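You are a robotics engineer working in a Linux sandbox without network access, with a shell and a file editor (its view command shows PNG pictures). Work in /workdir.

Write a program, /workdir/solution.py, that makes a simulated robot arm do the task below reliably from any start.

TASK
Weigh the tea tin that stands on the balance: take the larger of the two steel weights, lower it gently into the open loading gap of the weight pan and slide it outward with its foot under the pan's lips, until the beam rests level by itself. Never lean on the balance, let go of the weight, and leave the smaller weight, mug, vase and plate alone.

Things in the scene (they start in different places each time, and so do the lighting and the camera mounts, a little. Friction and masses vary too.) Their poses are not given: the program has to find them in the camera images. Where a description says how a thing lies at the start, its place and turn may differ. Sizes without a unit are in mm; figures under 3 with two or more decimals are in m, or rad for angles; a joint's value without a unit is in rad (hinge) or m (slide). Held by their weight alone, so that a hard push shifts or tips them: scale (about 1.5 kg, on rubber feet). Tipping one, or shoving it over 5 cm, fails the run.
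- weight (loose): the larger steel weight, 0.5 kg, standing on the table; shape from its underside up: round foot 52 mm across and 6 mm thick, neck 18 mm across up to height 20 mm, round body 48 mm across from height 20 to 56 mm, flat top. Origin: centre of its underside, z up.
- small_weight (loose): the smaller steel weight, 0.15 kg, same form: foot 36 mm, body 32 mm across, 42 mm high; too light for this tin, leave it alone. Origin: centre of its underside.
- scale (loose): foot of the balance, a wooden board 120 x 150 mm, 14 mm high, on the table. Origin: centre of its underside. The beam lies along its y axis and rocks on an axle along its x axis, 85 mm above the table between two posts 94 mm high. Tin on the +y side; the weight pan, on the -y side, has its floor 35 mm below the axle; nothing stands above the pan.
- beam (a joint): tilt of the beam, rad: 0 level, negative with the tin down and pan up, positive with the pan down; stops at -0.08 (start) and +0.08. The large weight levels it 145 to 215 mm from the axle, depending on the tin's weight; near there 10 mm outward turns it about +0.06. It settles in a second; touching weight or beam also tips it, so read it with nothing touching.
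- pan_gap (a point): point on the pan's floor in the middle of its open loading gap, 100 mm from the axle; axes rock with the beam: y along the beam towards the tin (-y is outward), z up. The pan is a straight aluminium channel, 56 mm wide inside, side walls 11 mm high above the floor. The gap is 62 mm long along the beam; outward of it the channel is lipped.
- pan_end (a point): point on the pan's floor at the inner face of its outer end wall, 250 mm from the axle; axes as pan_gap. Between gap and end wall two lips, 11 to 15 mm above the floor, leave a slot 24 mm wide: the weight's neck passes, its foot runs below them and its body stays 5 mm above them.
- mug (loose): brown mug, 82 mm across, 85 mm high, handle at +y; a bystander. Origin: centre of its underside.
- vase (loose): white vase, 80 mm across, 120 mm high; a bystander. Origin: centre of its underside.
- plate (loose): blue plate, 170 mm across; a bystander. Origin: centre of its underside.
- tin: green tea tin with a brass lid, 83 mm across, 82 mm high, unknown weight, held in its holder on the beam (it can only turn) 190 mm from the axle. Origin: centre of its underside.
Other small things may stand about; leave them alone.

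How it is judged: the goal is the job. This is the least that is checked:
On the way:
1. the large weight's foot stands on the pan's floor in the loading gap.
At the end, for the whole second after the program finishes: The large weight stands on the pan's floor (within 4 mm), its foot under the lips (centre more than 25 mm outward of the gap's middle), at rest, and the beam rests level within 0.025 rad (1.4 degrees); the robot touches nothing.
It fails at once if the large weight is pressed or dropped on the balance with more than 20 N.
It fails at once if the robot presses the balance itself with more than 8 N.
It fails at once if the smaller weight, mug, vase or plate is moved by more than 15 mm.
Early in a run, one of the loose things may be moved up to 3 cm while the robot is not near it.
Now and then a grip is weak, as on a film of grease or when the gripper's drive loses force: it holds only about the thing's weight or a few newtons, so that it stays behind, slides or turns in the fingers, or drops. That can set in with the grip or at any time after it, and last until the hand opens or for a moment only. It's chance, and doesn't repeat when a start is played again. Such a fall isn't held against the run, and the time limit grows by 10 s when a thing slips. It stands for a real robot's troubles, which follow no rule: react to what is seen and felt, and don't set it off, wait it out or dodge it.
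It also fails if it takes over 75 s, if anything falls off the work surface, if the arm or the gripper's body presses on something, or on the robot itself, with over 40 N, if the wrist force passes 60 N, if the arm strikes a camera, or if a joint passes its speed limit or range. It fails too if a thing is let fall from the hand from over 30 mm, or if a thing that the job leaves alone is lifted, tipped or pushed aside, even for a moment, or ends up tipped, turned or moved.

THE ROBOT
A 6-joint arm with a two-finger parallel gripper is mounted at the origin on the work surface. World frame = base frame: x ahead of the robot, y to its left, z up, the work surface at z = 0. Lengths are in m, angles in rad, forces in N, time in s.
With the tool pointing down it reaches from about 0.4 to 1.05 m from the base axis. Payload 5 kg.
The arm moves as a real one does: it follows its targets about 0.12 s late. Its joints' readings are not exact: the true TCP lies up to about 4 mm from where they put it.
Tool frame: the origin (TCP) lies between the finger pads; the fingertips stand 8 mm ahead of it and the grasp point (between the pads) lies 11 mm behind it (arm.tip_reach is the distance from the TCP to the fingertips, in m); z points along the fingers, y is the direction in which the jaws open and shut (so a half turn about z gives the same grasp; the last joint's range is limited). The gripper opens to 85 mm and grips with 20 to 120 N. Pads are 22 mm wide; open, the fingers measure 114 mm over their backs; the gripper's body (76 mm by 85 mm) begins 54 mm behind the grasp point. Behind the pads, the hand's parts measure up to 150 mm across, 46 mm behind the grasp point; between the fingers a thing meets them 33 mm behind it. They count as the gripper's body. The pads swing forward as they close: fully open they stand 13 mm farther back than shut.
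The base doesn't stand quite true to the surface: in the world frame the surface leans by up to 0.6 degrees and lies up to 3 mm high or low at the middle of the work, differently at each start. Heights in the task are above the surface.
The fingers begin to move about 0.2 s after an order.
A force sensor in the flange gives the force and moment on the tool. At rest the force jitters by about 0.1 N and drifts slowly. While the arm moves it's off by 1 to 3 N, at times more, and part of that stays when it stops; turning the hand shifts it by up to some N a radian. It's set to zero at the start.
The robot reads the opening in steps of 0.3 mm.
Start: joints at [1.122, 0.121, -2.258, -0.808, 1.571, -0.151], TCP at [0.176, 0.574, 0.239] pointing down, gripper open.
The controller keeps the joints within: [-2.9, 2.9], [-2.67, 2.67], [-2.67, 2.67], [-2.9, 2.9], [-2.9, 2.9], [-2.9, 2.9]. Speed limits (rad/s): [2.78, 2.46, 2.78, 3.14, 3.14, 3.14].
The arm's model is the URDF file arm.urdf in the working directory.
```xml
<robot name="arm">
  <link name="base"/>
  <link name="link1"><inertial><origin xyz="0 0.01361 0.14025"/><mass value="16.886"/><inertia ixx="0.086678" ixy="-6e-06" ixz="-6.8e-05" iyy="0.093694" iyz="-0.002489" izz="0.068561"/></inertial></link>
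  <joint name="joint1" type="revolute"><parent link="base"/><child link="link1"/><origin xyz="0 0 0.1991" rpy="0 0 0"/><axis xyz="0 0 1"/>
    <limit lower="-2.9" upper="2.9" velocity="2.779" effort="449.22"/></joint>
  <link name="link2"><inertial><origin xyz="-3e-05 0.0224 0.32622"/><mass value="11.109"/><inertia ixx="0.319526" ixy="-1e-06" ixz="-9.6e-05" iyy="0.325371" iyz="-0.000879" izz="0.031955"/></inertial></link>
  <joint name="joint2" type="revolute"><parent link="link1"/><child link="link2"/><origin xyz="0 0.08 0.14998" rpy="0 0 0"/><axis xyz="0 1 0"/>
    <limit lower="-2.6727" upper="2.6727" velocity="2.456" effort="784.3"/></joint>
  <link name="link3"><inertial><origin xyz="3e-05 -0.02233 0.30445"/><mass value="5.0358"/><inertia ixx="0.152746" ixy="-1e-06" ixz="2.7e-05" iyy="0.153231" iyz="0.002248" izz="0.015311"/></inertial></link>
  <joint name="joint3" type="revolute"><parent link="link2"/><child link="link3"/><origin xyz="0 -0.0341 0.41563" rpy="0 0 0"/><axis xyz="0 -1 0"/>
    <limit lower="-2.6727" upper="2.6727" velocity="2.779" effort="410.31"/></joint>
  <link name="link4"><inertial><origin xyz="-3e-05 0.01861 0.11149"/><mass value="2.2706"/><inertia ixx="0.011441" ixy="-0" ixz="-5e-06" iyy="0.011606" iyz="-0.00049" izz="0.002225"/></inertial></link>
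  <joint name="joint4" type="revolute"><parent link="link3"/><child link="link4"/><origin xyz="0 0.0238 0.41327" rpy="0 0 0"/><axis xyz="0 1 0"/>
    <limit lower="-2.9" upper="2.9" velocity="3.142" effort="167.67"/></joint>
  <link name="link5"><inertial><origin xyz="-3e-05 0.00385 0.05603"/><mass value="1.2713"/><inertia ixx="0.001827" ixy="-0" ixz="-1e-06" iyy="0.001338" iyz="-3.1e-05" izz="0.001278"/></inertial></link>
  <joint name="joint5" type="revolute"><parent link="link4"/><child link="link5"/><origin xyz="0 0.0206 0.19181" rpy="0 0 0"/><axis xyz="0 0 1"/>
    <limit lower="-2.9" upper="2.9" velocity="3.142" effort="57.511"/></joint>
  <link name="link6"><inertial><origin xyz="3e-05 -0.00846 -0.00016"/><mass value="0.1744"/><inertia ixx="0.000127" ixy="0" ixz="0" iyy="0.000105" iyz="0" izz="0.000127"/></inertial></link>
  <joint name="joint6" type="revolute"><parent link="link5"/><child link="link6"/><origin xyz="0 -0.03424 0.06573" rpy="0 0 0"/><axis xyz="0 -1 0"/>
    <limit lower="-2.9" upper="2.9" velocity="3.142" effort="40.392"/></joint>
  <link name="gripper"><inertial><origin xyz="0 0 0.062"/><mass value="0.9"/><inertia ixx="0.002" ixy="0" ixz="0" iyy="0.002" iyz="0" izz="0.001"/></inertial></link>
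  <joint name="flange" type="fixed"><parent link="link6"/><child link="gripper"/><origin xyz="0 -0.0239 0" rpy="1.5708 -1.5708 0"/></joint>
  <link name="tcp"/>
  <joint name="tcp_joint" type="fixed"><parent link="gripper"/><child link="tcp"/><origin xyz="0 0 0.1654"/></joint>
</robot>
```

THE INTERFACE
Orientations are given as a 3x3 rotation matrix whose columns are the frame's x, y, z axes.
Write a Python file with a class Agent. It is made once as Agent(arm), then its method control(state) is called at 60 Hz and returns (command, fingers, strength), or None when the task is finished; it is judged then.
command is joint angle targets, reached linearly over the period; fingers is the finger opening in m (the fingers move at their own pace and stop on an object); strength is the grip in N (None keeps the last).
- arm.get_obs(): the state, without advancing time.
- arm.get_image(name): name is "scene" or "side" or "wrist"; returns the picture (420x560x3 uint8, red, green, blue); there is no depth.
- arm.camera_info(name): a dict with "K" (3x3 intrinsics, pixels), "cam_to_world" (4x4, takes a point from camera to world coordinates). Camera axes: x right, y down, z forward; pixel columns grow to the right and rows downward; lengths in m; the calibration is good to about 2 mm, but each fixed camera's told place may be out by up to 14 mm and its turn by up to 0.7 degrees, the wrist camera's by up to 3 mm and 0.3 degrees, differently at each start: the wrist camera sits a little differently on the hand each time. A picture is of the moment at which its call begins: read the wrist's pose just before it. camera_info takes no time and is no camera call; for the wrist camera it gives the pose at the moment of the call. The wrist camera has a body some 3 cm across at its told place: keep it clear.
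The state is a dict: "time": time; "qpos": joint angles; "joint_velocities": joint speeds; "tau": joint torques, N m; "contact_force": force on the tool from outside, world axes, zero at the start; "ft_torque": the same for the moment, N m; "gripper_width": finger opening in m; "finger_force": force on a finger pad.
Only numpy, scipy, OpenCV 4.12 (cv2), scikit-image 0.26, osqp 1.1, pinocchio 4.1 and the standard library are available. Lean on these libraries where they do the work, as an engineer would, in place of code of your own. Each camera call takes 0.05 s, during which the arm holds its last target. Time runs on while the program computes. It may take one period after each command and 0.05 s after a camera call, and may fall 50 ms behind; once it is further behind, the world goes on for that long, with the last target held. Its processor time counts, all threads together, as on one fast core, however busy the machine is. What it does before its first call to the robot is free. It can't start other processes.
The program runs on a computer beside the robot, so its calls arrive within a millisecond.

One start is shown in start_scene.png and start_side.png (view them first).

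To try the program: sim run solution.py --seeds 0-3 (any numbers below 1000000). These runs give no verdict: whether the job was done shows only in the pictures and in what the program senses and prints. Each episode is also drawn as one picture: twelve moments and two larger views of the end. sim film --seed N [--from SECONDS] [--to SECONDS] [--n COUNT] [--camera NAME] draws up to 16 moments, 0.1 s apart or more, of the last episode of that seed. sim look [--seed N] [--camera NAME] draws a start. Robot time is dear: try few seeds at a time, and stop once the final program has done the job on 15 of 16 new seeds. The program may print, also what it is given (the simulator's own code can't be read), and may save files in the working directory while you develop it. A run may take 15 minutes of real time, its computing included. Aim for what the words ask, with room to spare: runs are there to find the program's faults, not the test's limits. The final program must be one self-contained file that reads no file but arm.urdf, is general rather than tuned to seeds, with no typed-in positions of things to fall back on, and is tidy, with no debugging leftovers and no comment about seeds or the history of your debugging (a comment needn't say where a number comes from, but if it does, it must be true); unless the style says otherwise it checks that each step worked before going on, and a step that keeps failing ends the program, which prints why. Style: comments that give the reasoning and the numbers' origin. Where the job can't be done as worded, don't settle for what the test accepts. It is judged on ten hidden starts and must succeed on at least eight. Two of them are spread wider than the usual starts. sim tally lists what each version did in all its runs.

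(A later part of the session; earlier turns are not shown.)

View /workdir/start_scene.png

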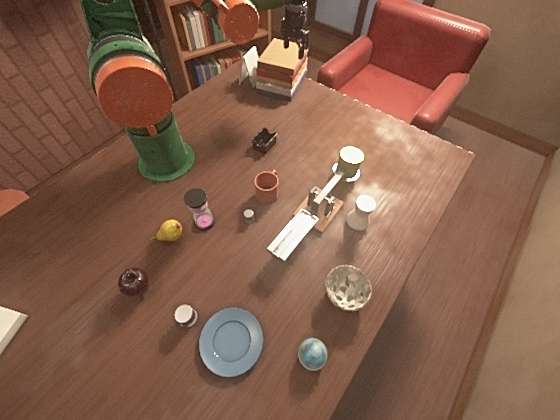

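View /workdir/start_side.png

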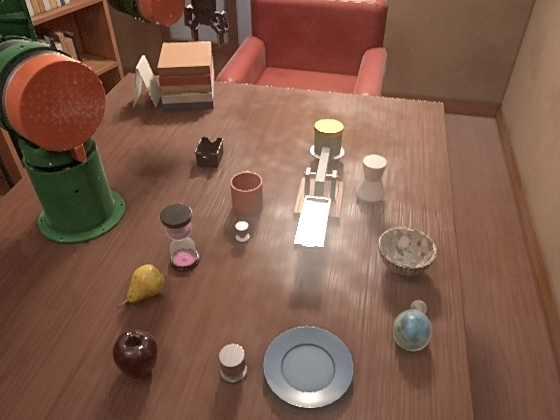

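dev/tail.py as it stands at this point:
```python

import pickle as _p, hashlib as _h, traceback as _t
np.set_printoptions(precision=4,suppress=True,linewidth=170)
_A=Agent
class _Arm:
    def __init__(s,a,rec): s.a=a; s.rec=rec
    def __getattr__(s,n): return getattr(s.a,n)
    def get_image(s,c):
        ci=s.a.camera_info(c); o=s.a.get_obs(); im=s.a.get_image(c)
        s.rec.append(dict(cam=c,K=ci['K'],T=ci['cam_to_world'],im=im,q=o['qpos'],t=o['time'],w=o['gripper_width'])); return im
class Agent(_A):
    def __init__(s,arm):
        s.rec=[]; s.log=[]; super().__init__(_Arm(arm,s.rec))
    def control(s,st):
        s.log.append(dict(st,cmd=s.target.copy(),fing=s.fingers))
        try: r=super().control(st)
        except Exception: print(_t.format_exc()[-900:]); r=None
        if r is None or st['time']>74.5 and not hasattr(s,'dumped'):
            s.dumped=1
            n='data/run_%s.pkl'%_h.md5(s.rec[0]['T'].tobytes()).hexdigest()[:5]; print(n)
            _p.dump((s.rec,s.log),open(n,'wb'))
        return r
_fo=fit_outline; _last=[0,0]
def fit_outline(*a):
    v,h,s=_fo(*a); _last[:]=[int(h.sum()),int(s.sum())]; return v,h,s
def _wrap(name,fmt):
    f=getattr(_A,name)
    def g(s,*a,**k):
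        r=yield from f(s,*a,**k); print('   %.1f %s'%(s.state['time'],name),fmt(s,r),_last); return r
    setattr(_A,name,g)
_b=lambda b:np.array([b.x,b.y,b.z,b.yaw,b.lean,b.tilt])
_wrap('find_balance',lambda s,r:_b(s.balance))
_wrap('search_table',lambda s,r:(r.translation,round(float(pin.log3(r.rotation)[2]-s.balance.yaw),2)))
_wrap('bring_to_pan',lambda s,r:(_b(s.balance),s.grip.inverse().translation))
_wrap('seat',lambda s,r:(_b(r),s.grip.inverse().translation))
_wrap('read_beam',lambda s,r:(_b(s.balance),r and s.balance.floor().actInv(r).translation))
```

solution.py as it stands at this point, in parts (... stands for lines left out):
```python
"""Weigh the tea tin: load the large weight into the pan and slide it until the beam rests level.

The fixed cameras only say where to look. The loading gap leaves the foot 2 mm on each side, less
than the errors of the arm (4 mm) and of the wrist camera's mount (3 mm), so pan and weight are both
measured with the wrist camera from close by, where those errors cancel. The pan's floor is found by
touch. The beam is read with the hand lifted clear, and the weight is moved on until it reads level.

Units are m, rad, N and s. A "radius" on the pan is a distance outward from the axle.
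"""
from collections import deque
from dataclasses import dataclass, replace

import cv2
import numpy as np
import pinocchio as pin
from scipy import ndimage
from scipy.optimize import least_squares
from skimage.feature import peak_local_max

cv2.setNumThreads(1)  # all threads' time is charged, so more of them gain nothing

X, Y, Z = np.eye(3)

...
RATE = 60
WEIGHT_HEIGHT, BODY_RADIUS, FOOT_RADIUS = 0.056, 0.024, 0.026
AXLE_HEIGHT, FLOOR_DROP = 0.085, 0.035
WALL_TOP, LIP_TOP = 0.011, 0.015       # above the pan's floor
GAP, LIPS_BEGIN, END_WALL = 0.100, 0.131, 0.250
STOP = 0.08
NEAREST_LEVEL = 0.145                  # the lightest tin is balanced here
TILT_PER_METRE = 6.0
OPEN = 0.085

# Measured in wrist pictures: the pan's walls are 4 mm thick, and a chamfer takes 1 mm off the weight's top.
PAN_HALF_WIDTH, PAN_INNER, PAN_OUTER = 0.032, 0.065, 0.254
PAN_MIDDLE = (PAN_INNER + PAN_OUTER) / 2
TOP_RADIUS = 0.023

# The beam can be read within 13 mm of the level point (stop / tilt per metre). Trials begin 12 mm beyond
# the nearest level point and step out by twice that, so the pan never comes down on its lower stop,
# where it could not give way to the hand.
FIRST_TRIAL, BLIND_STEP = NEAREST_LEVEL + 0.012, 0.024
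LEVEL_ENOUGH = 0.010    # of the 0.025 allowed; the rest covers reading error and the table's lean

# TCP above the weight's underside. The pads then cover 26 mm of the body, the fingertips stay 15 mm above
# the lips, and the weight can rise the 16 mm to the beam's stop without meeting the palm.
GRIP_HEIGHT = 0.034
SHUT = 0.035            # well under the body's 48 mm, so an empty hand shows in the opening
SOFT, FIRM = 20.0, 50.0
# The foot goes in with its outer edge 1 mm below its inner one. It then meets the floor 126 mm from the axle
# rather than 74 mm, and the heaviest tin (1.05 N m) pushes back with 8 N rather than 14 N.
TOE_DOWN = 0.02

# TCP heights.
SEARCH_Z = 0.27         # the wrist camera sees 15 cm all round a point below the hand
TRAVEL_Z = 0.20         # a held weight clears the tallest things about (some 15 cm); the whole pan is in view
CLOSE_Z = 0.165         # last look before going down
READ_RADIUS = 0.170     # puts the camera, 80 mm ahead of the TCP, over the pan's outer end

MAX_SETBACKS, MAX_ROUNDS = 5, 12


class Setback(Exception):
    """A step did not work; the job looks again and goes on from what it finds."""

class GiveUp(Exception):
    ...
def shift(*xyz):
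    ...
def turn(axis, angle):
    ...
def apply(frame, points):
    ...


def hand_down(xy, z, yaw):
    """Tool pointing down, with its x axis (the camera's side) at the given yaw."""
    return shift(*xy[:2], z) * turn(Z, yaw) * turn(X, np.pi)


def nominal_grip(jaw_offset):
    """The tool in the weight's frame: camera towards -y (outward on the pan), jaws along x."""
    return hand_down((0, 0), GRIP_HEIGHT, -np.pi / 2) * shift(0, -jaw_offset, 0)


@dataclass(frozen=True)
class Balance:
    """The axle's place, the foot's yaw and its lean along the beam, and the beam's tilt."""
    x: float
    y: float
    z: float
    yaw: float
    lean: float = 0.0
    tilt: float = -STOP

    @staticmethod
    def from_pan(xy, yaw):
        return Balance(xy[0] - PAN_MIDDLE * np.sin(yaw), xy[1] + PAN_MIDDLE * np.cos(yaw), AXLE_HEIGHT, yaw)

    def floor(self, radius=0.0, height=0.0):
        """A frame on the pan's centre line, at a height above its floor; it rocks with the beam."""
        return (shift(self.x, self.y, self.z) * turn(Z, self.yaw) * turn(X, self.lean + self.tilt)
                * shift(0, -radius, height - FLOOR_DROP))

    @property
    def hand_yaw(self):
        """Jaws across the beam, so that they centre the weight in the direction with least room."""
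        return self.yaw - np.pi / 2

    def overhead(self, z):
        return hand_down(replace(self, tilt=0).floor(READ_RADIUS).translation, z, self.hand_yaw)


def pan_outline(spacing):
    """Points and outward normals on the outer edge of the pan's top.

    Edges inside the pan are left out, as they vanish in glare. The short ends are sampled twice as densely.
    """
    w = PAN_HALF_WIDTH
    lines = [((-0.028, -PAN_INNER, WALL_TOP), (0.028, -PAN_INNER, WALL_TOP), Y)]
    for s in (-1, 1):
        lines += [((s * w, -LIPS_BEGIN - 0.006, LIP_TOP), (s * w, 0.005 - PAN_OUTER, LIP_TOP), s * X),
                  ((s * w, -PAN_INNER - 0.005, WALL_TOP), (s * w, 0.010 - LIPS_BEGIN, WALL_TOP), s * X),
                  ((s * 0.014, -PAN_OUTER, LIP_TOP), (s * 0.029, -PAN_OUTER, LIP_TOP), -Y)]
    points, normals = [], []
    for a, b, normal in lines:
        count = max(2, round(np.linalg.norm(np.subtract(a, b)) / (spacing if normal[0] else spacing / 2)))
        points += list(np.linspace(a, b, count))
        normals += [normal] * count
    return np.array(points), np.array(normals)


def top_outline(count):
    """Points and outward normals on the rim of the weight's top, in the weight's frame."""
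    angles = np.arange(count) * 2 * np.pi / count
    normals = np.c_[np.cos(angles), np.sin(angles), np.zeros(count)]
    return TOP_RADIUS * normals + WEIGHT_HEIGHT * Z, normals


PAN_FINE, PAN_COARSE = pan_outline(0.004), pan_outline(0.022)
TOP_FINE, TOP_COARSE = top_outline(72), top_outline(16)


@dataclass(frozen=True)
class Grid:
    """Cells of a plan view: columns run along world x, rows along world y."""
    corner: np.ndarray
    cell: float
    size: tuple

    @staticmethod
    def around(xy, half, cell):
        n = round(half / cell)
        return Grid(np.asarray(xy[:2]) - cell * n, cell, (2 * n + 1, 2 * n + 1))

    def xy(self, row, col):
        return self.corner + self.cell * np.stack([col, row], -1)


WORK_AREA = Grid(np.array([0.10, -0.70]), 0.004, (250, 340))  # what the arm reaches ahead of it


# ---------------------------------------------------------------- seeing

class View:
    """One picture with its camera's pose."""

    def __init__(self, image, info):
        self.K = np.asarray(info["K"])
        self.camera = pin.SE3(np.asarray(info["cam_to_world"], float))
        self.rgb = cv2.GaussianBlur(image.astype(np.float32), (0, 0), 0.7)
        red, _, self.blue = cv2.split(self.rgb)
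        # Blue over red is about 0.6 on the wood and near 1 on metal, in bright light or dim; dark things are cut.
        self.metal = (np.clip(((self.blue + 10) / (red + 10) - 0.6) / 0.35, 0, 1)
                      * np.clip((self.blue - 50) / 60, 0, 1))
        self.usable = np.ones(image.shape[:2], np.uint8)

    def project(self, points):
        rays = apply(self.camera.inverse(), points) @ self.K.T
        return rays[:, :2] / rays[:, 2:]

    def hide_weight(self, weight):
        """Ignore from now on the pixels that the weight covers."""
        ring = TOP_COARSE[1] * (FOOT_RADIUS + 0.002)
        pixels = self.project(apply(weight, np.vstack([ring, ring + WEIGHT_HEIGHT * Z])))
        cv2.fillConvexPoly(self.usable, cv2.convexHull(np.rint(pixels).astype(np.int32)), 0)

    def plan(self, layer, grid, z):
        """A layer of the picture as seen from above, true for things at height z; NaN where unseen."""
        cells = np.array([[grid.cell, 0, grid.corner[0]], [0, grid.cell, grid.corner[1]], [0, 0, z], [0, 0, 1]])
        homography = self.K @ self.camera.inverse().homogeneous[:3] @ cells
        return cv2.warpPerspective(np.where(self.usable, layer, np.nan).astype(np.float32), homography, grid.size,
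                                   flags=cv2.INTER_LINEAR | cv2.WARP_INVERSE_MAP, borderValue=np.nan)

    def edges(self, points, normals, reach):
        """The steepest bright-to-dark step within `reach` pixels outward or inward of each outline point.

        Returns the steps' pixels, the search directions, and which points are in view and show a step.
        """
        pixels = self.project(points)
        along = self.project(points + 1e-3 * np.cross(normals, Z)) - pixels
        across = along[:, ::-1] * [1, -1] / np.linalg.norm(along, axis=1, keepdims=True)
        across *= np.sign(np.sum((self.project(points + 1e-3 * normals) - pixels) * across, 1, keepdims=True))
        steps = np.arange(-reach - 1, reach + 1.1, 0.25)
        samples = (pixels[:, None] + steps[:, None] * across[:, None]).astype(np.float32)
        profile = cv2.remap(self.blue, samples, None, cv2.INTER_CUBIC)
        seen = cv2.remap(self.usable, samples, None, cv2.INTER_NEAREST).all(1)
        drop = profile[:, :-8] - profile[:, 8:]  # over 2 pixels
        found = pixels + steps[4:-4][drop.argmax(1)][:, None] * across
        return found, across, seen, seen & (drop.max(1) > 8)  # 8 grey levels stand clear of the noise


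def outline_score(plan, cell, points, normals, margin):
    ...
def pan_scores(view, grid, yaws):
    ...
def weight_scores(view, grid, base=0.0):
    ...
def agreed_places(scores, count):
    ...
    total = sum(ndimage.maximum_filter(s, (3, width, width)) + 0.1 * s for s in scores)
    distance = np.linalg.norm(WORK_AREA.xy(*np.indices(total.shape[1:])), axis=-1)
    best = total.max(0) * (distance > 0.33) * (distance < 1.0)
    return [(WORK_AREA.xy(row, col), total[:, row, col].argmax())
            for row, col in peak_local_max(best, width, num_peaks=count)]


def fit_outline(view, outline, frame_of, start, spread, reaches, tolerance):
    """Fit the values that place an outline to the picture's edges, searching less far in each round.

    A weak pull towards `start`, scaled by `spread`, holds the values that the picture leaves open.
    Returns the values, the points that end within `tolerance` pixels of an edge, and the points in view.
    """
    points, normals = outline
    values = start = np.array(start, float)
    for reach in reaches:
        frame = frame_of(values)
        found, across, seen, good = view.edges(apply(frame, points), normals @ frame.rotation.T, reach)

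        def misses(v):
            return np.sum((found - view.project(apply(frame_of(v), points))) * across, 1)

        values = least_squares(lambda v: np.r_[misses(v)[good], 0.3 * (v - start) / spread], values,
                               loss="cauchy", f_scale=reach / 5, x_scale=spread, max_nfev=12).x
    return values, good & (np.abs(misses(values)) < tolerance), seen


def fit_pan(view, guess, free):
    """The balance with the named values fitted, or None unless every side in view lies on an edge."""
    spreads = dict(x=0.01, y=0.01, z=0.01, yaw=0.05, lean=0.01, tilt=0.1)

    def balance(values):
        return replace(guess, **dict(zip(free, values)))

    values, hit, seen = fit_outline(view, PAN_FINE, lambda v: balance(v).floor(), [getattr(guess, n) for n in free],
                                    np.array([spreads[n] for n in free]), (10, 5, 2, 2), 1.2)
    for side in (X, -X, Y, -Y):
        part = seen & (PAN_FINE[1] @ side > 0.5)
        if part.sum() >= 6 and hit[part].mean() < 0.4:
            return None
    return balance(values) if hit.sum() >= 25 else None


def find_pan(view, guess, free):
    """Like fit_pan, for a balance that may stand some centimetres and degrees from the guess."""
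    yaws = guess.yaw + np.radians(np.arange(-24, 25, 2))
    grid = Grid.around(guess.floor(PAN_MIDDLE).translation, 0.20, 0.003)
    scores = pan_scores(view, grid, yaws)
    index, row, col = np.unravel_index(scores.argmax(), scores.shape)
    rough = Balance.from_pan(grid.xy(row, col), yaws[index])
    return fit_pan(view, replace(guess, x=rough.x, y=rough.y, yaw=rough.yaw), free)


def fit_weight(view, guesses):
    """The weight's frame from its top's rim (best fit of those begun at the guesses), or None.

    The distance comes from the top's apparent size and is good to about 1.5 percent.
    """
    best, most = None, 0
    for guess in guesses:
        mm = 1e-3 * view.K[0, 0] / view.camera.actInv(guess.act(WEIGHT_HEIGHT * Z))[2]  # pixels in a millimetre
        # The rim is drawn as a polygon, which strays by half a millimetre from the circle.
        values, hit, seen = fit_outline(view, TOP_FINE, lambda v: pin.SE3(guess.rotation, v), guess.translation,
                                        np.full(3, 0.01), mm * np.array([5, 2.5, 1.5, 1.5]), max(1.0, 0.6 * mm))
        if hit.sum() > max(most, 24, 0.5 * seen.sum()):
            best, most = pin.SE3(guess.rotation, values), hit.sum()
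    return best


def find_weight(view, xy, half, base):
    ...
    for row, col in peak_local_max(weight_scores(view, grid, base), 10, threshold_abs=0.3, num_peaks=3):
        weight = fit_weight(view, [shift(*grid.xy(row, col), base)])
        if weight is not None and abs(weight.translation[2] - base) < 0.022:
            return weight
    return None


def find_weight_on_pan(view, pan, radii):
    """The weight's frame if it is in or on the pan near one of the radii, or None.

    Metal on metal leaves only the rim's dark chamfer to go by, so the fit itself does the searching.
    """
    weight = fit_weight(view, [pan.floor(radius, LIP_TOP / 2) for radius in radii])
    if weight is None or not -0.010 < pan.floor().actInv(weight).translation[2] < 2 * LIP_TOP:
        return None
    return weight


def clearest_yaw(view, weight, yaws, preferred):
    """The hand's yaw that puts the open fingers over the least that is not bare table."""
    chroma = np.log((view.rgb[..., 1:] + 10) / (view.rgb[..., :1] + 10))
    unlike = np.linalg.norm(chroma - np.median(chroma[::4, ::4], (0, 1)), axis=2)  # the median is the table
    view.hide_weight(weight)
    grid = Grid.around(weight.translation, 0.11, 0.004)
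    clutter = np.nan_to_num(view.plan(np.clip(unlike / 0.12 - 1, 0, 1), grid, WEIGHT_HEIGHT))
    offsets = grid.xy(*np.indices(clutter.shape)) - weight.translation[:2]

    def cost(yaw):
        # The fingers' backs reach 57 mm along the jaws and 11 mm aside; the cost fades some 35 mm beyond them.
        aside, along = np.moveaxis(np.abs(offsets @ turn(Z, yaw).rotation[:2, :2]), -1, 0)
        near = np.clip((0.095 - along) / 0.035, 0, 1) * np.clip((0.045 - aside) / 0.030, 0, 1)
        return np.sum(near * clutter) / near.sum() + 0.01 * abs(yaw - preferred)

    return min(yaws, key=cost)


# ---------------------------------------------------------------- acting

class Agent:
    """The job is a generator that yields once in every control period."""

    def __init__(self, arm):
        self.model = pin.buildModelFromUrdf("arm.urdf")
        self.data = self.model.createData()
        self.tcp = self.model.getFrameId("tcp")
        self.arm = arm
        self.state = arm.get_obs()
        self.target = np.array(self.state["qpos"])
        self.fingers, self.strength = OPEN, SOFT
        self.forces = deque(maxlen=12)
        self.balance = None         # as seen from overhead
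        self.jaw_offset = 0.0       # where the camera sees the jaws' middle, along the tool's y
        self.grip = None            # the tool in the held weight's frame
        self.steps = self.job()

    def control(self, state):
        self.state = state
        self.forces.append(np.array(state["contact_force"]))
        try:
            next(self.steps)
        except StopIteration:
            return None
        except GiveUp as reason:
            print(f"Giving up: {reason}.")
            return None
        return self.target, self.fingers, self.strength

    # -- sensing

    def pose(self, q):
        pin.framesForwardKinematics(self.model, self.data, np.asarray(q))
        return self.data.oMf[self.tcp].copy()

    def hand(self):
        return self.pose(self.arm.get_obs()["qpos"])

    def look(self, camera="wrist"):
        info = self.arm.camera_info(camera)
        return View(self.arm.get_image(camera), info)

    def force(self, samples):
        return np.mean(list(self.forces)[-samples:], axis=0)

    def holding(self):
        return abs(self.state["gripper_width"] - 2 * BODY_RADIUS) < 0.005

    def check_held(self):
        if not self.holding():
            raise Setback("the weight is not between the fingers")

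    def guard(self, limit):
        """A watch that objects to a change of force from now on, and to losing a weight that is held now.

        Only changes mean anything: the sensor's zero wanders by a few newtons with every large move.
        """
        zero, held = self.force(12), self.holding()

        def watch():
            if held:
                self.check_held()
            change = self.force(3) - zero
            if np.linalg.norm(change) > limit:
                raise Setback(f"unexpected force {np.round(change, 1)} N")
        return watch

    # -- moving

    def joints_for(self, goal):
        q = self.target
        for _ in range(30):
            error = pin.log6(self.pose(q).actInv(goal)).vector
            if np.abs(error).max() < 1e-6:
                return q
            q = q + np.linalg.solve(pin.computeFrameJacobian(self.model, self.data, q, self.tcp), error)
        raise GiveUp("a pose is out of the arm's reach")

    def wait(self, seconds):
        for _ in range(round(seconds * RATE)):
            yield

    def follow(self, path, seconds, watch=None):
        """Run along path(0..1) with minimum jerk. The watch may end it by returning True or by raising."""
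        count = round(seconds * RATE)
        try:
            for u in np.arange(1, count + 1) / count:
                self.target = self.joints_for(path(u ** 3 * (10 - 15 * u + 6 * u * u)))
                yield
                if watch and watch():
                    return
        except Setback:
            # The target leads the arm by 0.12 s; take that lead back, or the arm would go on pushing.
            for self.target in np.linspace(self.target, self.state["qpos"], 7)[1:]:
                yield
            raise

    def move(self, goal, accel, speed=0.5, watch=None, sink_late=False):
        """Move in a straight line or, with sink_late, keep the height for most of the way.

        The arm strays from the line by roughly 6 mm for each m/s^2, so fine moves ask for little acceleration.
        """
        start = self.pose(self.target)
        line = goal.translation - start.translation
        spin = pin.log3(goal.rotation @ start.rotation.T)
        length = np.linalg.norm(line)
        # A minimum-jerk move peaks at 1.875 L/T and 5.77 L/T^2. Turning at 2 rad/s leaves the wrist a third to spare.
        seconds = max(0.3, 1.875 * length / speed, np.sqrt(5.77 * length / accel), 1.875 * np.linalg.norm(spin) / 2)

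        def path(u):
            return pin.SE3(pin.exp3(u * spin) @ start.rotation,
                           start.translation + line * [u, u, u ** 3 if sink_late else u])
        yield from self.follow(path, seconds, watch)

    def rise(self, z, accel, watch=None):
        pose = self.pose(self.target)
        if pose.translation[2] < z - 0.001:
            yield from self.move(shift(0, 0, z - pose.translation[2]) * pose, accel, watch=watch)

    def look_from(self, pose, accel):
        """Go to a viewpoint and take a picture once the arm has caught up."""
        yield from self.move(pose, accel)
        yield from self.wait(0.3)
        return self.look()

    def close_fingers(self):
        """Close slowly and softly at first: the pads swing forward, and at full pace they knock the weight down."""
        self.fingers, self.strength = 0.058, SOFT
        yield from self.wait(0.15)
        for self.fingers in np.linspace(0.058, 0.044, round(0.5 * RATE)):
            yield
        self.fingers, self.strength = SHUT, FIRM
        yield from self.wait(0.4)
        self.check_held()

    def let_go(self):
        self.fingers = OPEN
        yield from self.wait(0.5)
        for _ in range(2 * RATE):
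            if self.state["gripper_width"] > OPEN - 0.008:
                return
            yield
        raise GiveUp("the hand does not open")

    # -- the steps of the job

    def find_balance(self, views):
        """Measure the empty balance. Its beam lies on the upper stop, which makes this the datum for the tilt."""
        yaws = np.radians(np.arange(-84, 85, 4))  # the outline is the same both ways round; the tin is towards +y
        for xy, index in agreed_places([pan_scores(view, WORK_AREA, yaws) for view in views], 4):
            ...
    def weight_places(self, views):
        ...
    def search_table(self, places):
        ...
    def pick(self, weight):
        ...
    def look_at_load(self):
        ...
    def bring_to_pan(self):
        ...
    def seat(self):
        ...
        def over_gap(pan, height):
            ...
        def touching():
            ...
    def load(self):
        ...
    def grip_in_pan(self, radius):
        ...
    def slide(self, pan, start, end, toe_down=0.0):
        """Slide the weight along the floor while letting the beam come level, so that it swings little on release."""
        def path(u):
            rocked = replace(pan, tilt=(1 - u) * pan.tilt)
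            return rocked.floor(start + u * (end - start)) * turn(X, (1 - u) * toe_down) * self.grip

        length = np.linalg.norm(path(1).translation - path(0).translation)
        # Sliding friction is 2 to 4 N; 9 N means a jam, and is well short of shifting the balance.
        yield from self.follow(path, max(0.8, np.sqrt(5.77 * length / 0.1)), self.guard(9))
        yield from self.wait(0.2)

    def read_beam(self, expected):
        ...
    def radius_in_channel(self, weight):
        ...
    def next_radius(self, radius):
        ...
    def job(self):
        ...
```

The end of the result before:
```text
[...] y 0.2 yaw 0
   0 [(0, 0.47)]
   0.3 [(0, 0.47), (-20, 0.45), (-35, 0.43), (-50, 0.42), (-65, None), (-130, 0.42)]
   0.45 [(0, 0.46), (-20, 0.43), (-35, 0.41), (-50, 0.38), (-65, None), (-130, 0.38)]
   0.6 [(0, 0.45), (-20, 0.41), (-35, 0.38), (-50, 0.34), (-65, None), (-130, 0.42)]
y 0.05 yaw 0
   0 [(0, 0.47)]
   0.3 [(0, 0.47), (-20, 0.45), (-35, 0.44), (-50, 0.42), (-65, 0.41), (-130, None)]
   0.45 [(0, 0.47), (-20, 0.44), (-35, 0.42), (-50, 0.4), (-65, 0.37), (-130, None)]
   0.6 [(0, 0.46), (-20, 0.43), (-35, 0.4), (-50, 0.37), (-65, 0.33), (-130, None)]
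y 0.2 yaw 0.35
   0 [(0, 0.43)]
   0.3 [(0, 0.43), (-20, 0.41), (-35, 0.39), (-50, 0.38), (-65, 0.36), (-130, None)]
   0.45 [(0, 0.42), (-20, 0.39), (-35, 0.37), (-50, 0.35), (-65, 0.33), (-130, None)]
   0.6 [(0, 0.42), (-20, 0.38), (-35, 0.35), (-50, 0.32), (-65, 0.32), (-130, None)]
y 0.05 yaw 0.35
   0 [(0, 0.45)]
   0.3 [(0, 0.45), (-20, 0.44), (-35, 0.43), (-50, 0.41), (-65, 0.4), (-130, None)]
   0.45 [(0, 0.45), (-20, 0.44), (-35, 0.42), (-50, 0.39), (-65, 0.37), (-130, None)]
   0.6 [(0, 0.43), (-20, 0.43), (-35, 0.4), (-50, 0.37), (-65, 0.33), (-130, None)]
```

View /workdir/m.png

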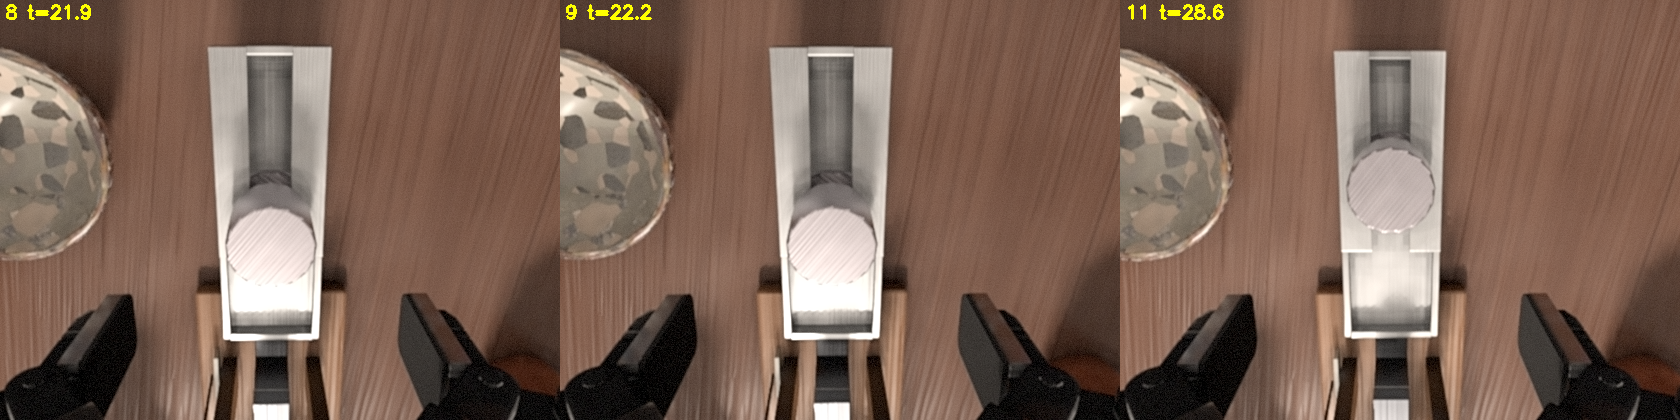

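```bash
cd /workdir; cat > dev/edit1.py <<'E'
s=open('solution.py').read()
def rep(a,b):
    global s
    assert s.count(a)==1,(s.count(a),a); s=s.replace(a,b)
def between(a,b,new):
    global s
    i=s.index(a); j=s.index(b,i) if b else len(s); s=s[:i]+new+s[j:]

rep('''Units are m,''','''Within 0.47 m of the base the elbow cannot fold far enough for the tool to point straight down at these
heights. There the hand leans about its jaw axis, which leaves the weight upright between the pads.

Units are m,''')
rep('from collections import deque\n','from collections import deque\nfrom copy import copy\n')
rep('from scipy.optimize','from scipy.interpolate import PchipInterpolator\nfrom scipy.optimize')
rep('''OPEN = 0.085
''','''OPEN = 0.085
SPEED_LIMITS = np.array([2.78, 2.46, 2.78, 3.14, 3.14, 3.14])
JOINT_LIMITS = np.array([2.9, 2.67, 2.67, 2.9, 2.9, 2.9]) - 0.02  # less room for overshoot
ELBOW, LAST = 2, 5
''')
rep('''FIRST_TRIAL, BLIND_STEP = NEAREST_LEVEL + 0.012, 0.024
''','''FIRST_TRIAL, BLIND_STEP = NEAREST_LEVEL + 0.012, 0.024
FARTHEST = END_WALL - FOOT_RADIUS - 0.003
''')
between('# TCP above the weight','SHUT =','''# The pads' middle above the weight's underside. They then cover 26 mm of the body, the fingertips stay 15 mm
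# above the lips, and the weight can rise the 16 mm to the beam's stop without meeting the palm.
GRIP_HEIGHT = 0.048
PAD_BEHIND_TCP = 0.014  # 11 mm when shut and 13 mm more when fully open, swinging on an arc
LEANS = (0.0, 0.15, 0.3, 0.45, 0.6)  # at 0.6 the hand's body comes down to the height of the weight's top
''')
rep('''READ_RADIUS = 0.170     # puts the camera, 80 mm ahead of the TCP, over the pan's outer end
''','')
rep('''CLOSE_Z = 0.165         # last look before going down
''','''CARRY_Z = 0.165         # over the pan, with the weight 5 cm above the lips
''')
between('def nominal_grip','@dataclass(frozen=True)\nclass Balance','''@dataclass(frozen=True)
class Hold:
    """A way to hold the weight.

    With no twist the camera is on the -y side (outward on the pan) and the jaws close along x, so they
    centre the weight across the channel, where there is least room. The hand leans away from the camera's side.
    """
    twist: float
    lean: float

    def grip(self, jaw_offset=0.0):
        """The tool in the weight's frame."""
        return (shift(0, 0, GRIP_HEIGHT) * turn(Z, self.twist - np.pi / 2) * turn(Y, -self.lean) * turn(X, np.pi)
                * shift(0, -jaw_offset, PAD_BEHIND_TCP))


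# Plainest first. Twisting turns the lean away from the base, but also lets an error in the weight's measured
# distance count across the channel, unless enough lean brings the camera above the weight.
HOLDS = sorted((Hold(twist, lean) for twist in -np.radians([0, 20, 35, 50, 65]) for lean in LEANS
                if lean >= 0.35 * abs(twist)), key=lambda hold: hold.lean + 0.3 * abs(hold.twist))


''')
between('''
    @property
    def hand_yaw''','def pan_outline','\n\n')
rep('''PAN_FINE, PAN_COARSE =''','''def weight_hull(weight):
    ring = TOP_COARSE[1] * (FOOT_RADIUS + 0.002)
    return apply(weight, np.vstack([ring, ring + WEIGHT_HEIGHT * Z]))


def finger_hulls(hand, opening):
    """A box round each finger, 3 mm too large for the camera's mounting error."""
    box = np.array([(x, y, z) for x in (-0.014, 0.014) for y in (opening / 2 - 0.003, 0.1) for z in (-0.06, 0.008)])
    return [apply(hand, box * [1, side, 1]) for side in (-1, 1)]


PAN_FINE, PAN_COARSE =''')
rep('''    """One picture with its camera's pose."""

    def __init__(self, image, info):
''','''    """One picture, with the camera's and the hand's pose at that moment."""

    def __init__(self, image, info, hand, opening):
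        self.hand, self.fingers = hand, finger_hulls(hand, opening)
''')
between('    def hide_weight','    def plan','''    def without(self, *hulls):
        """The same view, ignoring the pixels covered by these convex bodies."""
        view = copy(self)
        view.usable = self.usable.copy()
        for hull in hulls:
            cv2.fillConvexPoly(view.usable, cv2.convexHull(np.rint(self.project(hull)).astype(np.int32)), 0)
        return view

''')
rep('def edges(self, points, normals, reach):','def edges(self, points, normals, reach, either_way):')
rep('''"""The steepest bright-to-dark step within `reach` pixels outward or inward of each outline point.''','''"""The steepest step down in brightness (or up, if either_way) within `reach` pixels of each outline point.''')
rep('''  # over 2 pixels
''','''  # over 2 pixels
        if either_way:
            drop = np.abs(drop)
''')
rep('start, spread, reaches, tolerance):','start, spread, reaches, tolerance, either_way=False):')
rep('''        found, across, seen, good = view.edges(apply(frame, points), normals @ frame.rotation.T, reach)''','''        found, across, seen, good = view.edges(apply(frame, points), normals @ frame.rotation.T, reach, either_way)''')
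between('def fit_pan','def find_pan','''def fit_pan(view, guess, free, overhead=True):
    """The balance with the named values fitted, or None unless every side in view lies on an edge.

    From overhead the outer end must be in view, as nothing else is sure to fix the place along the beam.
    """
    spreads = dict(x=0.01, y=0.01, z=0.005, yaw=0.05, lean=0.01, tilt=0.1)

    def balance(values):
        return replace(guess, **dict(zip(free, values)))

    values, hit, seen = fit_outline(view.without(*view.fingers), PAN_FINE, lambda v: balance(v).floor(),
                                    [getattr(guess, name) for name in free],
                                    np.array([spreads[name] for name in free]), (10, 5, 2, 2), 1.2)
    sides = [seen & (PAN_FINE[1] @ side > 0.5) for side in (-Y, Y, -X, X)]
    if hit.sum() < 20 or any(side.sum() >= 6 and hit[side].mean() < 0.4 for side in sides):
        return None
    return None if overhead and sides[0].sum() < 6 else balance(values)


''')
rep('def fit_weight(view, guesses):','def fit_weight(view, guesses, either_way=False):')
rep('''mm * np.array([5, 2.5, 1.5, 1.5]), max(1.0, 0.6 * mm))''','''mm * np.array([5, 2.5, 1.5, 1.5]), max(1.0, 0.6 * mm),
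                                        either_way)''')
between('def find_weight_on_pan','# ---------------------------------------------------------------- acting','''def find_weight_on_pan(view, pan, radii):
    """The weight's frame if it is in or on the pan near one of the radii, or None.

    Metal on metal leaves only the rim's chamfer to go by, so the fit itself does the searching. It may take
    either edge of the chamfer, which makes the height uncertain by about 8 mm.
    """
    weight = fit_weight(view, [pan.floor(radius) for radius in radii], either_way=True)
    if weight is None or not -LIP_TOP < pan.floor().actInv(weight).translation[2] < 2 * LIP_TOP:
        return None
    return weight


def place_in_channel(view, pan, weight):
    """Offset across and radius along the pan of a weight known to stand on its floor.

    The ray to the weight's top is cut at the known height, which is surer than the distance from its size.
    """
    eye, top = (pan.floor().actInv(point) for point in (view.camera.translation, weight.act(WEIGHT_HEIGHT * Z)))
    across, along, _ = eye + (top - eye) * (WEIGHT_HEIGHT - eye[2]) / (top[2] - eye[2])
    return across, -along


def clutter_cost(view, weight):
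    """A function of the hand's yaw and lean: the share of the area under the hand that is not bare table."""
    chroma = np.log((view.rgb[..., 1:] + 10) / (view.rgb[..., :1] + 10))
    unlike = np.linalg.norm(chroma - np.median(chroma[::4, ::4], (0, 1)), axis=2)  # the median is the table
    grid = Grid.around(weight.translation, 0.14, 0.004)
    rest = view.without(weight_hull(weight), *view.fingers)
    clutter = np.nan_to_num(rest.plan(np.clip(unlike / 0.12 - 1, 0, 1), grid, WEIGHT_HEIGHT))
    offsets = grid.xy(*np.indices(clutter.shape)) - weight.translation[:2]

    def cost(yaw, lean):
        ahead, along = np.moveaxis(offsets @ turn(Z, yaw).rotation[:2, :2], -1, 0)
        # The fingers' backs reach 57 mm along the jaws and 11 mm aside; the cost fades some 35 mm beyond them.
        fingers = np.clip((0.095 - np.abs(along)) / 0.035, 0, 1) * np.clip((0.045 - np.abs(ahead)) / 0.030, 0, 1)
        # Leaning brings the hand's body down over what stands behind the weight.
        body = (np.abs(along) < 0.055) * (ahead < 0) * np.clip((0.040 + 0.12 * lean + ahead) / 0.040, 0, 1)
        return np.sum(np.maximum(fingers, min(1, lean / 0.45) * body) * clutter) / fingers.sum()
    return cost


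''')
between('        self.balance = None ','        self.steps =','''        self.camera_mount = self.pose(self.target).actInv(pin.SE3(np.asarray(arm.camera_info("wrist")["cam_to_world"])))
        self.balance = None         # as seen from overhead
        self.hold = HOLDS[0]        # how the weight is held on the pan
        self.jaw_offset = 0.0       # where the camera sees the jaws' middle, along the tool's y
        self.grip = None            # the tool in the held weight's frame
        self.radius = None          # where the weight stands in the channel, once its foot has felt the floor
''')
rep('''        info = self.arm.camera_info(camera)
        return View(self.arm.get_image(camera), info)''','''        info, hand = self.arm.camera_info(camera), self.hand()
        return View(self.arm.get_image(camera), info, hand, self.state["gripper_width"])''')
between('    def joints_for','    def wait','''    def joints_for(self, goal, q):
        """Newton's method from q; None if it fails. Rather than overfold the elbow, the hand leans outward."""
        tangent = np.cross(Z, goal.translation)
        for _ in range(60):
            pose = self.pose(q)
            error = np.r_[goal.translation - pose.translation, pin.log3(goal.rotation @ pose.rotation.T)]
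            jacobian = pin.computeFrameJacobian(self.model, self.data, q, self.tcp, pin.LOCAL_WORLD_ALIGNED)
            step = np.linalg.solve(jacobian, error)
            room = -JOINT_LIMITS[ELBOW] - q[ELBOW]
            if step[ELBOW] < room:
                # The elbow goes to its limit, and a free turn about the tangent takes its place among the unknowns.
                error -= room * jacobian[:, ELBOW]
                jacobian[:, ELBOW] = np.r_[0, 0, 0, tangent]
                step = np.linalg.solve(jacobian, error)
                step[ELBOW] = room
            size = np.abs(step).max()
            if size < 1e-6:
                return q
            q = q + step * min(1, 0.4 / size)
        return None

    def reaches(self, goal):
        """Whether the pose can be had exactly, with room on every joint for small corrections."""
        q = self.joints_for(goal, self.target)
        return q is not None and np.all(np.abs(q) < JOINT_LIMITS - [0.1, 0.1, 0.015, 0.1, 0.1, 0.1])

''')
between('''        count = round(seconds * RATE)
        try:''','''                yield
                if watch and''','''        knots, joints = np.linspace(0, 1, 25), [self.target]
        for knot in knots[1:]:
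            q = self.joints_for(path(knot), joints[-1])
            if q is None or np.any(np.abs(q) > JOINT_LIMITS + 1e-4):
                raise GiveUp("a pose is out of the arm's reach")
            joints.append(q)
        curve = PchipInterpolator(knots, joints)

        def targets(count):
            u = np.arange(count + 1) / count
            return curve(u ** 3 * (10 - 15 * u + 6 * u * u))

        # Take longer where a joint would pass 60 percent of its speed limit.
        seconds = max(seconds, np.max(100 * np.abs(np.diff(targets(100), axis=0)) / (0.6 * SPEED_LIMITS)))
        try:
            for self.target in targets(round(seconds * RATE))[1:]:
''')
between('''        length = np.linalg.norm(line)
''','''
        def path(u):
            return pin.SE3(pin.exp3''','''        q = self.joints_for(goal, self.target)
        if q is not None and abs(q[LAST]) > np.pi:  # the short way round would run out of the last joint's range
            spin *= 1 - 2 * np.pi / np.linalg.norm(spin)
        length = np.linalg.norm(line)
        seconds = max(0.3, 1.875 * length / speed, np.sqrt(5.77 * length / accel))  # the peaks of minimum jerk
''')
between('    # -- the steps of the job',None,'''    # -- planning

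    def overhead(self, pan, z, grip=None):
        """The hand at height z, turned as for gripping on the pan, with the pan in the middle of the picture.

        Keeping the hand's turn keeps the camera's mounting error the same as at the pan, where it then cancels.
        """
        aim = replace(pan, tilt=0, lean=0).floor(0.170, LIP_TOP)  # nearer the outer end, which must be in view
        rotation = aim.rotation @ (grip or self.hold.grip()).rotation
        axis, eye = rotation @ self.camera_mount.rotation[:, 2], rotation @ self.camera_mount.translation
        distance = (aim.translation[2] - z - eye[2]) / axis[2]
        return pin.SE3(rotation, aim.translation - distance * axis - eye)

    def suits_pan(self, hold, pan):
        places = ((GAP, 2 * LIP_TOP), (FIRST_TRIAL, 0), (FARTHEST, 0))
        return all(self.reaches(pan.floor(*place) * hold.grip()) for place in places)

    def plan_pick(self, view, weight):
        """Choose the hand's yaw and lean for the pick; the lean stays until the weight is in the pan.

        Returns the weight's frame, turned to suit the yaw, and the hold.
        """
        clutter = clutter_cost(view, weight)
        holds = [hold for hold in (replace(self.hold, lean=lean) for lean in LEANS if lean >= self.hold.lean)
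                 if self.suits_pan(hold, self.balance)]

        def cost(option):
            hold, spin = option
            yaw = self.balance.yaw + spin + hold.twist - np.pi / 2
            return clutter(yaw, hold.lean) + 0.01 * abs(spin) + 0.08 * hold.lean  # clear room counts most

        options = [(hold, spin) for hold in holds for spin in np.radians(np.arange(-165, 166, 15))]
        for hold, spin in sorted(options, key=cost):
            turned = weight * turn(Z, self.balance.yaw + spin)
            if self.reaches(turned * hold.grip()):
                return turned, hold
        raise GiveUp("the weight is out of reach")

    def next_radius(self):
        if self.radius < LIPS_BEGIN:
            return FIRST_TRIAL
        tilt = self.balance.tilt
        step = -np.sign(tilt) * BLIND_STEP if abs(tilt) > STOP - 0.006 else -tilt / TILT_PER_METRE
        return float(np.clip(self.radius + step, LIPS_BEGIN + 0.005, FARTHEST))

    # -- the steps of the job

    def find_balance(self, views):
        """Measure the empty balance. Its beam lies on the upper stop, which makes this the datum for the tilt."""
        yaws = np.radians(np.arange(-84, 85, 4))  # the outline is the same both ways round; the tin is towards +y
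        for xy, index in agreed_places([pan_scores(view, WORK_AREA, yaws) for view in views], 4):
            pan, self.hold = Balance.from_pan(xy, yaws[index]), HOLDS[0]
            view = yield from self.look_from(self.overhead(pan, SEARCH_Z), 1.0)
            pan = find_pan(view, pan, ("x", "y", "z", "yaw"))
            if pan is None:
                continue
            self.hold = next((hold for hold in HOLDS if self.suits_pan(hold, pan)), None)
            if self.hold is None:
                raise GiveUp("the pan is out of reach")
            view = yield from self.look_from(self.overhead(pan, TRAVEL_Z), 0.6)
            self.balance = find_pan(view, pan, ("x", "y", "z", "yaw", "lean"))
            if self.balance is not None:
                return
            yield from self.rise(SEARCH_Z, 1.0)
        raise GiveUp("the balance was not found")

    def search_table(self, places):
        """Look for the weight at the places in turn, then wherever the fixed cameras now suggest.

        Ends with the hand lined up above it, and returns its frame.
        """
        for fresh in (False, True):
            if fresh:
                places = weight_places([self.look("scene"), self.look("side")])
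            for xy in places:
                pose = hand_down(xy, SEARCH_Z, self.balance.yaw + self.hold.twist - np.pi / 2)
                view = yield from self.look_from(pose, 1.0)
                weight = find_weight(view, xy, 0.12, 0.0)
                if weight is None:
                    continue
                weight, hold = self.plan_pick(view, weight)
                self.grip = hold.grip(self.jaw_offset)
                # Backed off 135 mm along the fingers, the camera looks straight at the weight.
                view = yield from self.look_from(weight * self.grip * shift(0, 0, -0.135), 0.6)
                closer = find_weight(view, weight.translation, 0.04, weight.translation[2])
                if closer is not None:
                    return pin.SE3(weight.rotation, closer.translation)
                yield from self.rise(SEARCH_Z, 1.0)
        raise GiveUp("the large weight was not found standing anywhere")

    def pick(self, weight):
        yield from self.move(weight * self.grip, 0.4, watch=self.guard(9))
        yield from self.wait(0.1)
        yield from self.close_fingers()
        yield from self.move(shift(0, 0, 0.010) * self.pose(self.target), 0.2, watch=self.check_held)
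        yield from self.rise(TRAVEL_Z, 0.5, watch=self.check_held)

    def look_past_load(self):
        """A picture with the held weight masked out; it also updates the grip, as the weight may have slid."""
        self.check_held()
        view = self.look()
        expected = view.hand * self.grip.inverse()
        weight = fit_weight(view, [expected * shift(0, 0, -slid) for slid in (0, 0.010, 0.020)])
        if weight is None:
            raise Setback("the weight cannot be made out in the hand")
        self.grip = weight.actInv(view.hand)
        self.jaw_offset = view.hand.actInv(weight).translation[1]
        return view.without(weight_hull(weight))

    def bring_to_pan(self):
        """Stop over the pan to see that it is still there; if it has been moved, look again from higher up."""
        guess = replace(self.balance, tilt=-STOP)
        for z, locate in ((CARRY_Z, fit_pan), (SEARCH_Z, find_pan)):
            yield from self.move(self.overhead(guess, z, self.grip), 0.5, speed=0.3, watch=self.check_held,
                                 sink_late=z == CARRY_Z)
            yield from self.wait(0.25)
            pan = locate(self.look_past_load(), guess, ("x", "y", "yaw"))
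            if pan is not None:
                self.balance = pan
                return
        raise Setback("the pan is not where it was")

    def seat(self, aside):
        """Lower the foot through the gap until it stands on the floor. Returns the balance as seen from close by."""
        def over_gap(pan, height):
            return pan.floor(GAP, height) * turn(X, TOE_DOWN) * self.grip

        yield from self.move(over_gap(self.balance, LIP_TOP + 0.012), 0.4, watch=self.guard(8))
        yield from self.wait(0.4)
        pan = fit_pan(self.look_past_load(), self.balance, ("x", "y", "z"), overhead=False)
        if pan is None:
            raise Setback("the pan cannot be made out below the weight")
        self.grip = shift(aside, 0, 0) * self.grip
        top, bottom = LIP_TOP + 0.004, -0.009
        yield from self.move(over_gap(pan, top), 0.1, watch=self.guard(5))

        # The pan gives way only once the push outweighs the tin, 4 N or more; the noise here is about 1 N.
        zero, guard = self.force(12), self.guard(12)

        def touching():
            guard()
            return (self.force(3) - zero)[2] > 3

        yield from self.follow(lambda u: over_gap(pan, top + u * (bottom - top)), 2.2, touching)
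        if not touching():
            raise Setback("the pan's floor was not felt")
        height = pan.floor().actInv(self.hand() * self.grip.inverse()).translation[2]
        if height > 0.6 * WALL_TOP:
            raise Setback(f"the foot met something {1e3 * height:.0f} mm above the floor")
        self.grip = shift(0, 0, height) * self.grip  # touch knows the height better than the camera
        # Just off its stop, the beam keeps the floor against the foot whatever the arm's small errors.
        pan = replace(pan, tilt=-0.05)
        yield from self.move(over_gap(pan, 0), 0.06, watch=guard)
        yield from self.wait(0.4)
        self.radius = GAP
        return pan

    def load(self):
        """Seat the held weight. It must not be let go in the air, so failures are retried from above."""
        for aside in (0, 0.0015, -0.0015):  # a foot that lands on a wall misses by little, to an unknown side
            try:
                yield from self.bring_to_pan()
                return (yield from self.seat(aside))
            except Setback as setback:
                if not self.holding():
                    raise
                print(f"Loading again: {setback}.")
                yield from self.rise(CARRY_Z, 0.3, watch=self.check_held)
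        raise GiveUp("the weight could not be lowered into the gap")

    def grip_in_pan(self):
        """Take hold of the weight in the channel. Returns the balance from close by, and the weight's offset across."""
        self.grip = self.hold.grip(self.jaw_offset)
        expected = self.balance.floor(self.radius)
        yield from self.move(expected * self.grip, 0.5, watch=self.guard(6))
        yield from self.wait(0.3)
        # Closing off centre would squeeze the foot against a wall, so line the jaws up from close by first.
        view = self.look()
        pan = fit_pan(view.without(weight_hull(expected)), self.balance, ("x", "y", "z"), overhead=False)
        if pan is None:
            raise Setback("the pan cannot be made out beside the weight")
        weight, across = find_weight_on_pan(view, pan, [self.radius]), 0.0
        if weight is not None:
            across, self.radius = place_in_channel(view, pan, weight)
            across = np.clip(across, -0.002, 0.002)
        yield from self.move(pan.floor(self.radius) * shift(across, 0, 0) * self.grip, 0.1)
        yield from self.close_fingers()
        return pan, across

    def slide(self, pan, across=0.0, toe_down=0.0):
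        """Slide the weight to the next trial, on the centre line and with the beam level, so that it swings little."""
        start, end = self.radius, self.next_radius()

        def path(u):
            floor = replace(pan, tilt=(1 - u) * pan.tilt).floor(start + u * (end - start))
            return floor * shift((1 - u) * across, 0, 0) * turn(X, (1 - u) * toe_down) * self.grip

        length = np.linalg.norm(path(1).translation - path(0).translation)
        # Sliding friction is 2 to 4 N, and the sensor adds 2 N; more than 8 N means a jam.
        yield from self.follow(path, max(0.8, np.sqrt(5.77 * length / 0.1)), self.guard(8))
        yield from self.wait(0.2)
        self.radius = end

    def read_beam(self):
        """With the hand clear, read the resting beam into self.balance. Returns the last picture."""
        yield from self.move(self.overhead(self.balance, TRAVEL_Z), 0.6)
        last, guess, free = None, replace(self.balance, tilt=0), ("x", "y", "yaw", "tilt")
        for _ in range(10):
            yield from self.wait(0.25)
            view = self.look()
            pan = fit_pan(view, guess, free) or find_pan(view, guess, free)
            if pan and last and abs(pan.tilt - last.tilt) < 0.003:  # readings of a still beam scatter by 0.001
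                self.balance = pan
                return view
            last = pan
        raise GiveUp("the beam cannot be read, or does not come to rest")

    def job(self):
        views = [self.look("scene"), self.look("side")]
        yield from self.find_balance(views)
        places = weight_places(views)
        fallen = None  # the weight's frame, if it has slipped on to the pan
        anywhere = np.arange(PAN_INNER + 0.015, END_WALL, 0.008)
        setbacks = 0
        for _ in range(MAX_ROUNDS):
            try:
                if self.radius is None:
                    yield from self.pick(fallen or (yield from self.search_table(places)))
                    yield from self.slide((yield from self.load()), toe_down=TOE_DOWN)
                else:
                    yield from self.slide(*(yield from self.grip_in_pan()))
                yield from self.let_go()
            except Setback as setback:
                print(f"Setback at {self.state['time']:.1f} s: {setback}.")
                setbacks += 1
                if setbacks > MAX_SETBACKS:
                    raise GiveUp("too many setbacks") from None
                places = [self.hand().translation[:2]]
                yield from self.let_go()
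                yield from self.rise(TRAVEL_Z, 0.6)

            if self.radius is None:
                # Only touch tells the floor from the lips, so a weight that fell on the pan is loaded afresh.
                fallen = None
                if np.linalg.norm(places[0] - self.balance.floor(PAN_MIDDLE).translation[:2]) < 0.13:
                    view = yield from self.read_beam()
                    fallen, self.grip = find_weight_on_pan(view, self.balance, anywhere), self.hold.grip(self.jaw_offset)
                continue

            view = yield from self.read_beam()
            weight = (find_weight_on_pan(view, self.balance, [self.radius])
                      or find_weight_on_pan(view, self.balance, anywhere))
            if weight is not None:  # should glare hide it, it is taken to be where the hand left it
                _, self.radius = place_in_channel(view, self.balance, weight)
            print(f"Weight {1e3 * self.radius:.1f} mm from the axle, beam at {self.balance.tilt:+.4f} rad.")
            if self.radius > LIPS_BEGIN and abs(self.balance.tilt) < LEVEL_ENOUGH:
                print("The beam rests level.")
                return
        raise GiveUp("the beam does not come level")
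''')
rep('''def fit_outline(''','''def weight_places(views):
    return [xy for xy, _ in agreed_places([weight_scores(view, WORK_AREA)[None] for view in views], 5)]


def fit_outline(''')
open('solution.py','w').write(s)
t=open('dev/tail.py').read()
t=t.replace("lambda s,r:_b(s.balance))","lambda s,r:(_b(s.balance),round(float(np.degrees(s.hold.twist))),s.hold.lean))")
t=t.replace("round(float(pin.log3(r.rotation)[2]-s.balance.yaw),2))","round(float(pin.log3(r.rotation)[2]-s.balance.yaw),2),round(float(np.arccos(-s.grip.rotation[2,2])),2))")
t=t.replace("(_b(s.balance),r and s.balance.floor().actInv(r).translation))","_b(s.balance))\n_wrap('grip_in_pan',lambda s,r:(_b(r[0]),round(float(r[1]),4),round(float(s.radius),4)))")
t=t.replace("s.grip.inverse().translation","s.grip.translation").replace("def fit_outline(*a):\n    v,h,s=_fo(*a)","def fit_outline(*a,**k):\n    v,h,s=_fo(*a,**k)")
open('dev/tail.py','w').write(t)
E
python3 dev/edit1.py; cat solution.py dev/tail.py > dev/rec.py; sim run dev/rec.py --seeds 0,2,7
```

```text
seed 0: ran (42.41 s, 0.17 s of it while the program computed)
  peaks (forces smoothed over 0.04 s; joint_speed as a share of its limit): {'wrist_N': 18.4, 'joint_speed': 0.58}
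  printed:
       4.8 find_balance (array([ 0.5932,  0.0695,  0.0894, -0.1448,  0.0052, -0.08  ]), 0, 0.0) [126, 126]
       7.6 search_table (array([ 0.4156, -0.1052,  0.0039]), -0.79, 0.3) [66, 72]
       13.7 bring_to_pan (array([ 0.5928,  0.0703,  0.0894, -0.144 ,  0.0052, -0.08  ]), array([ 0.0004, -0.0044,  0.038 ])) [67, 67]
       18.1 seat (array([ 0.5923,  0.0704,  0.088 , -0.144 ,  0.0052, -0.05  ]), array([ 0.0005, -0.0045,  0.0363])) [50, 50]
       22.2 read_beam [ 0.5932  0.0695  0.0894 -0.145   0.0052 -0.0798] [126, 126]
    Weight 156.2 mm from the axle, beam at -0.0798 rad.
       25.1 grip_in_pan (array([ 0.5924,  0.0696,  0.0881, -0.145 ,  0.0052, -0.0798]), -0.0002, 0.1536) [38, 72]
       28.7 read_beam [ 0.5931  0.0694  0.0894 -0.1447  0.0052 -0.079 ] [126, 126]
    Weight 179.3 mm from the axle, beam at -0.0790 rad.
       31.5 grip_in_pan (array([ 0.5925,  0.0696,  0.0884, -0.1447,  0.0052, -0.079 ]), 0.0002, 0.1791) [45, 72]
       35.1 read_beam [ 0.5933  0.0694  0.0894 -0.1454  0.0052 -0.0413] [126, 126]
    Weight 203.3 mm from the axle, beam at -0.0413 rad.
       37.9 grip_in_pan (array([ 0.5928,  0.0697,  0.0883, -0.1454,  0.0052, -0.0413]), 0.0001, 0.2029) [45, 72]
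       41.1 read_beam [ 0.5932  0.0694  0.0894 -0.1447  0.0052 -0.0016] [126, 126]
    Weight 210.0 mm from the axle, beam at -0.0016 rad.
    The beam rests level.
    data/run_f8b06.pkl
seed 2: ran (22.48 s, 0.2 s of it while the program computed)
  peaks (forces smoothed over 0.04 s; joint_speed as a share of its limit): {'wrist_N': 22.41, 'joint_speed': 0.51}
  printed:
       4.5 find_balance (array([ 0.4644,  0.1919,  0.0856, -0.1109,  0.0161, -0.08  ]), -35, 0.3) [107, 107]
       6.9 search_table (array([ 0.521 , -0.0047,  0.0002]), -0.52, 0.3) [62, 72]
       12.6 bring_to_pan (array([ 0.4641,  0.1919,  0.0856, -0.1102,  0.0161, -0.08  ]), array([-0.0025, -0.0035,  0.0396])) [66, 66]
    Loading again: the weight cannot be made out in the hand.
       15.9 bring_to_pan (array([ 0.4641,  0.1919,  0.0856, -0.1102,  0.0161, -0.08  ]), array([-0.0026, -0.0035,  0.0399])) [66, 66]
    Loading again: the foot met something 18 mm above the floor.
    Loading again: the weight cannot be made out in the hand.
    Giving up: the weight could not be lowered into the gap.
    data/run_6bdf0.pkl
seed 7: stopped at 10.76 s: the force at the wrist passed 60 N (10.76 s, 0.15 s of it while the program computed)
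  peaks (forces smoothed over 0.04 s; joint_speed as a share of its limit): {'wrist_N': 80.47, 'joint_speed': 0.42}
  printed:
       4.0 find_balance (array([ 0.4895,  0.2503,  0.0898, -0.0379,  0.0154, -0.08  ]), 0, 0.0) [126, 126]
       6.8 search_table (array([ 0.482 , -0.1319,  0.0029]), 0.0, 0.0) [64, 72]
    Setback at 10.5 s: the weight is not between the fingers.
seed 0 drawn, picture: /workdir/pics/film_14_0.png
seed 2 drawn, picture: /workdir/pics/film_14_2.png
seed 7 drawn, picture: /workdir/pics/film_14_7.png
3 run
```

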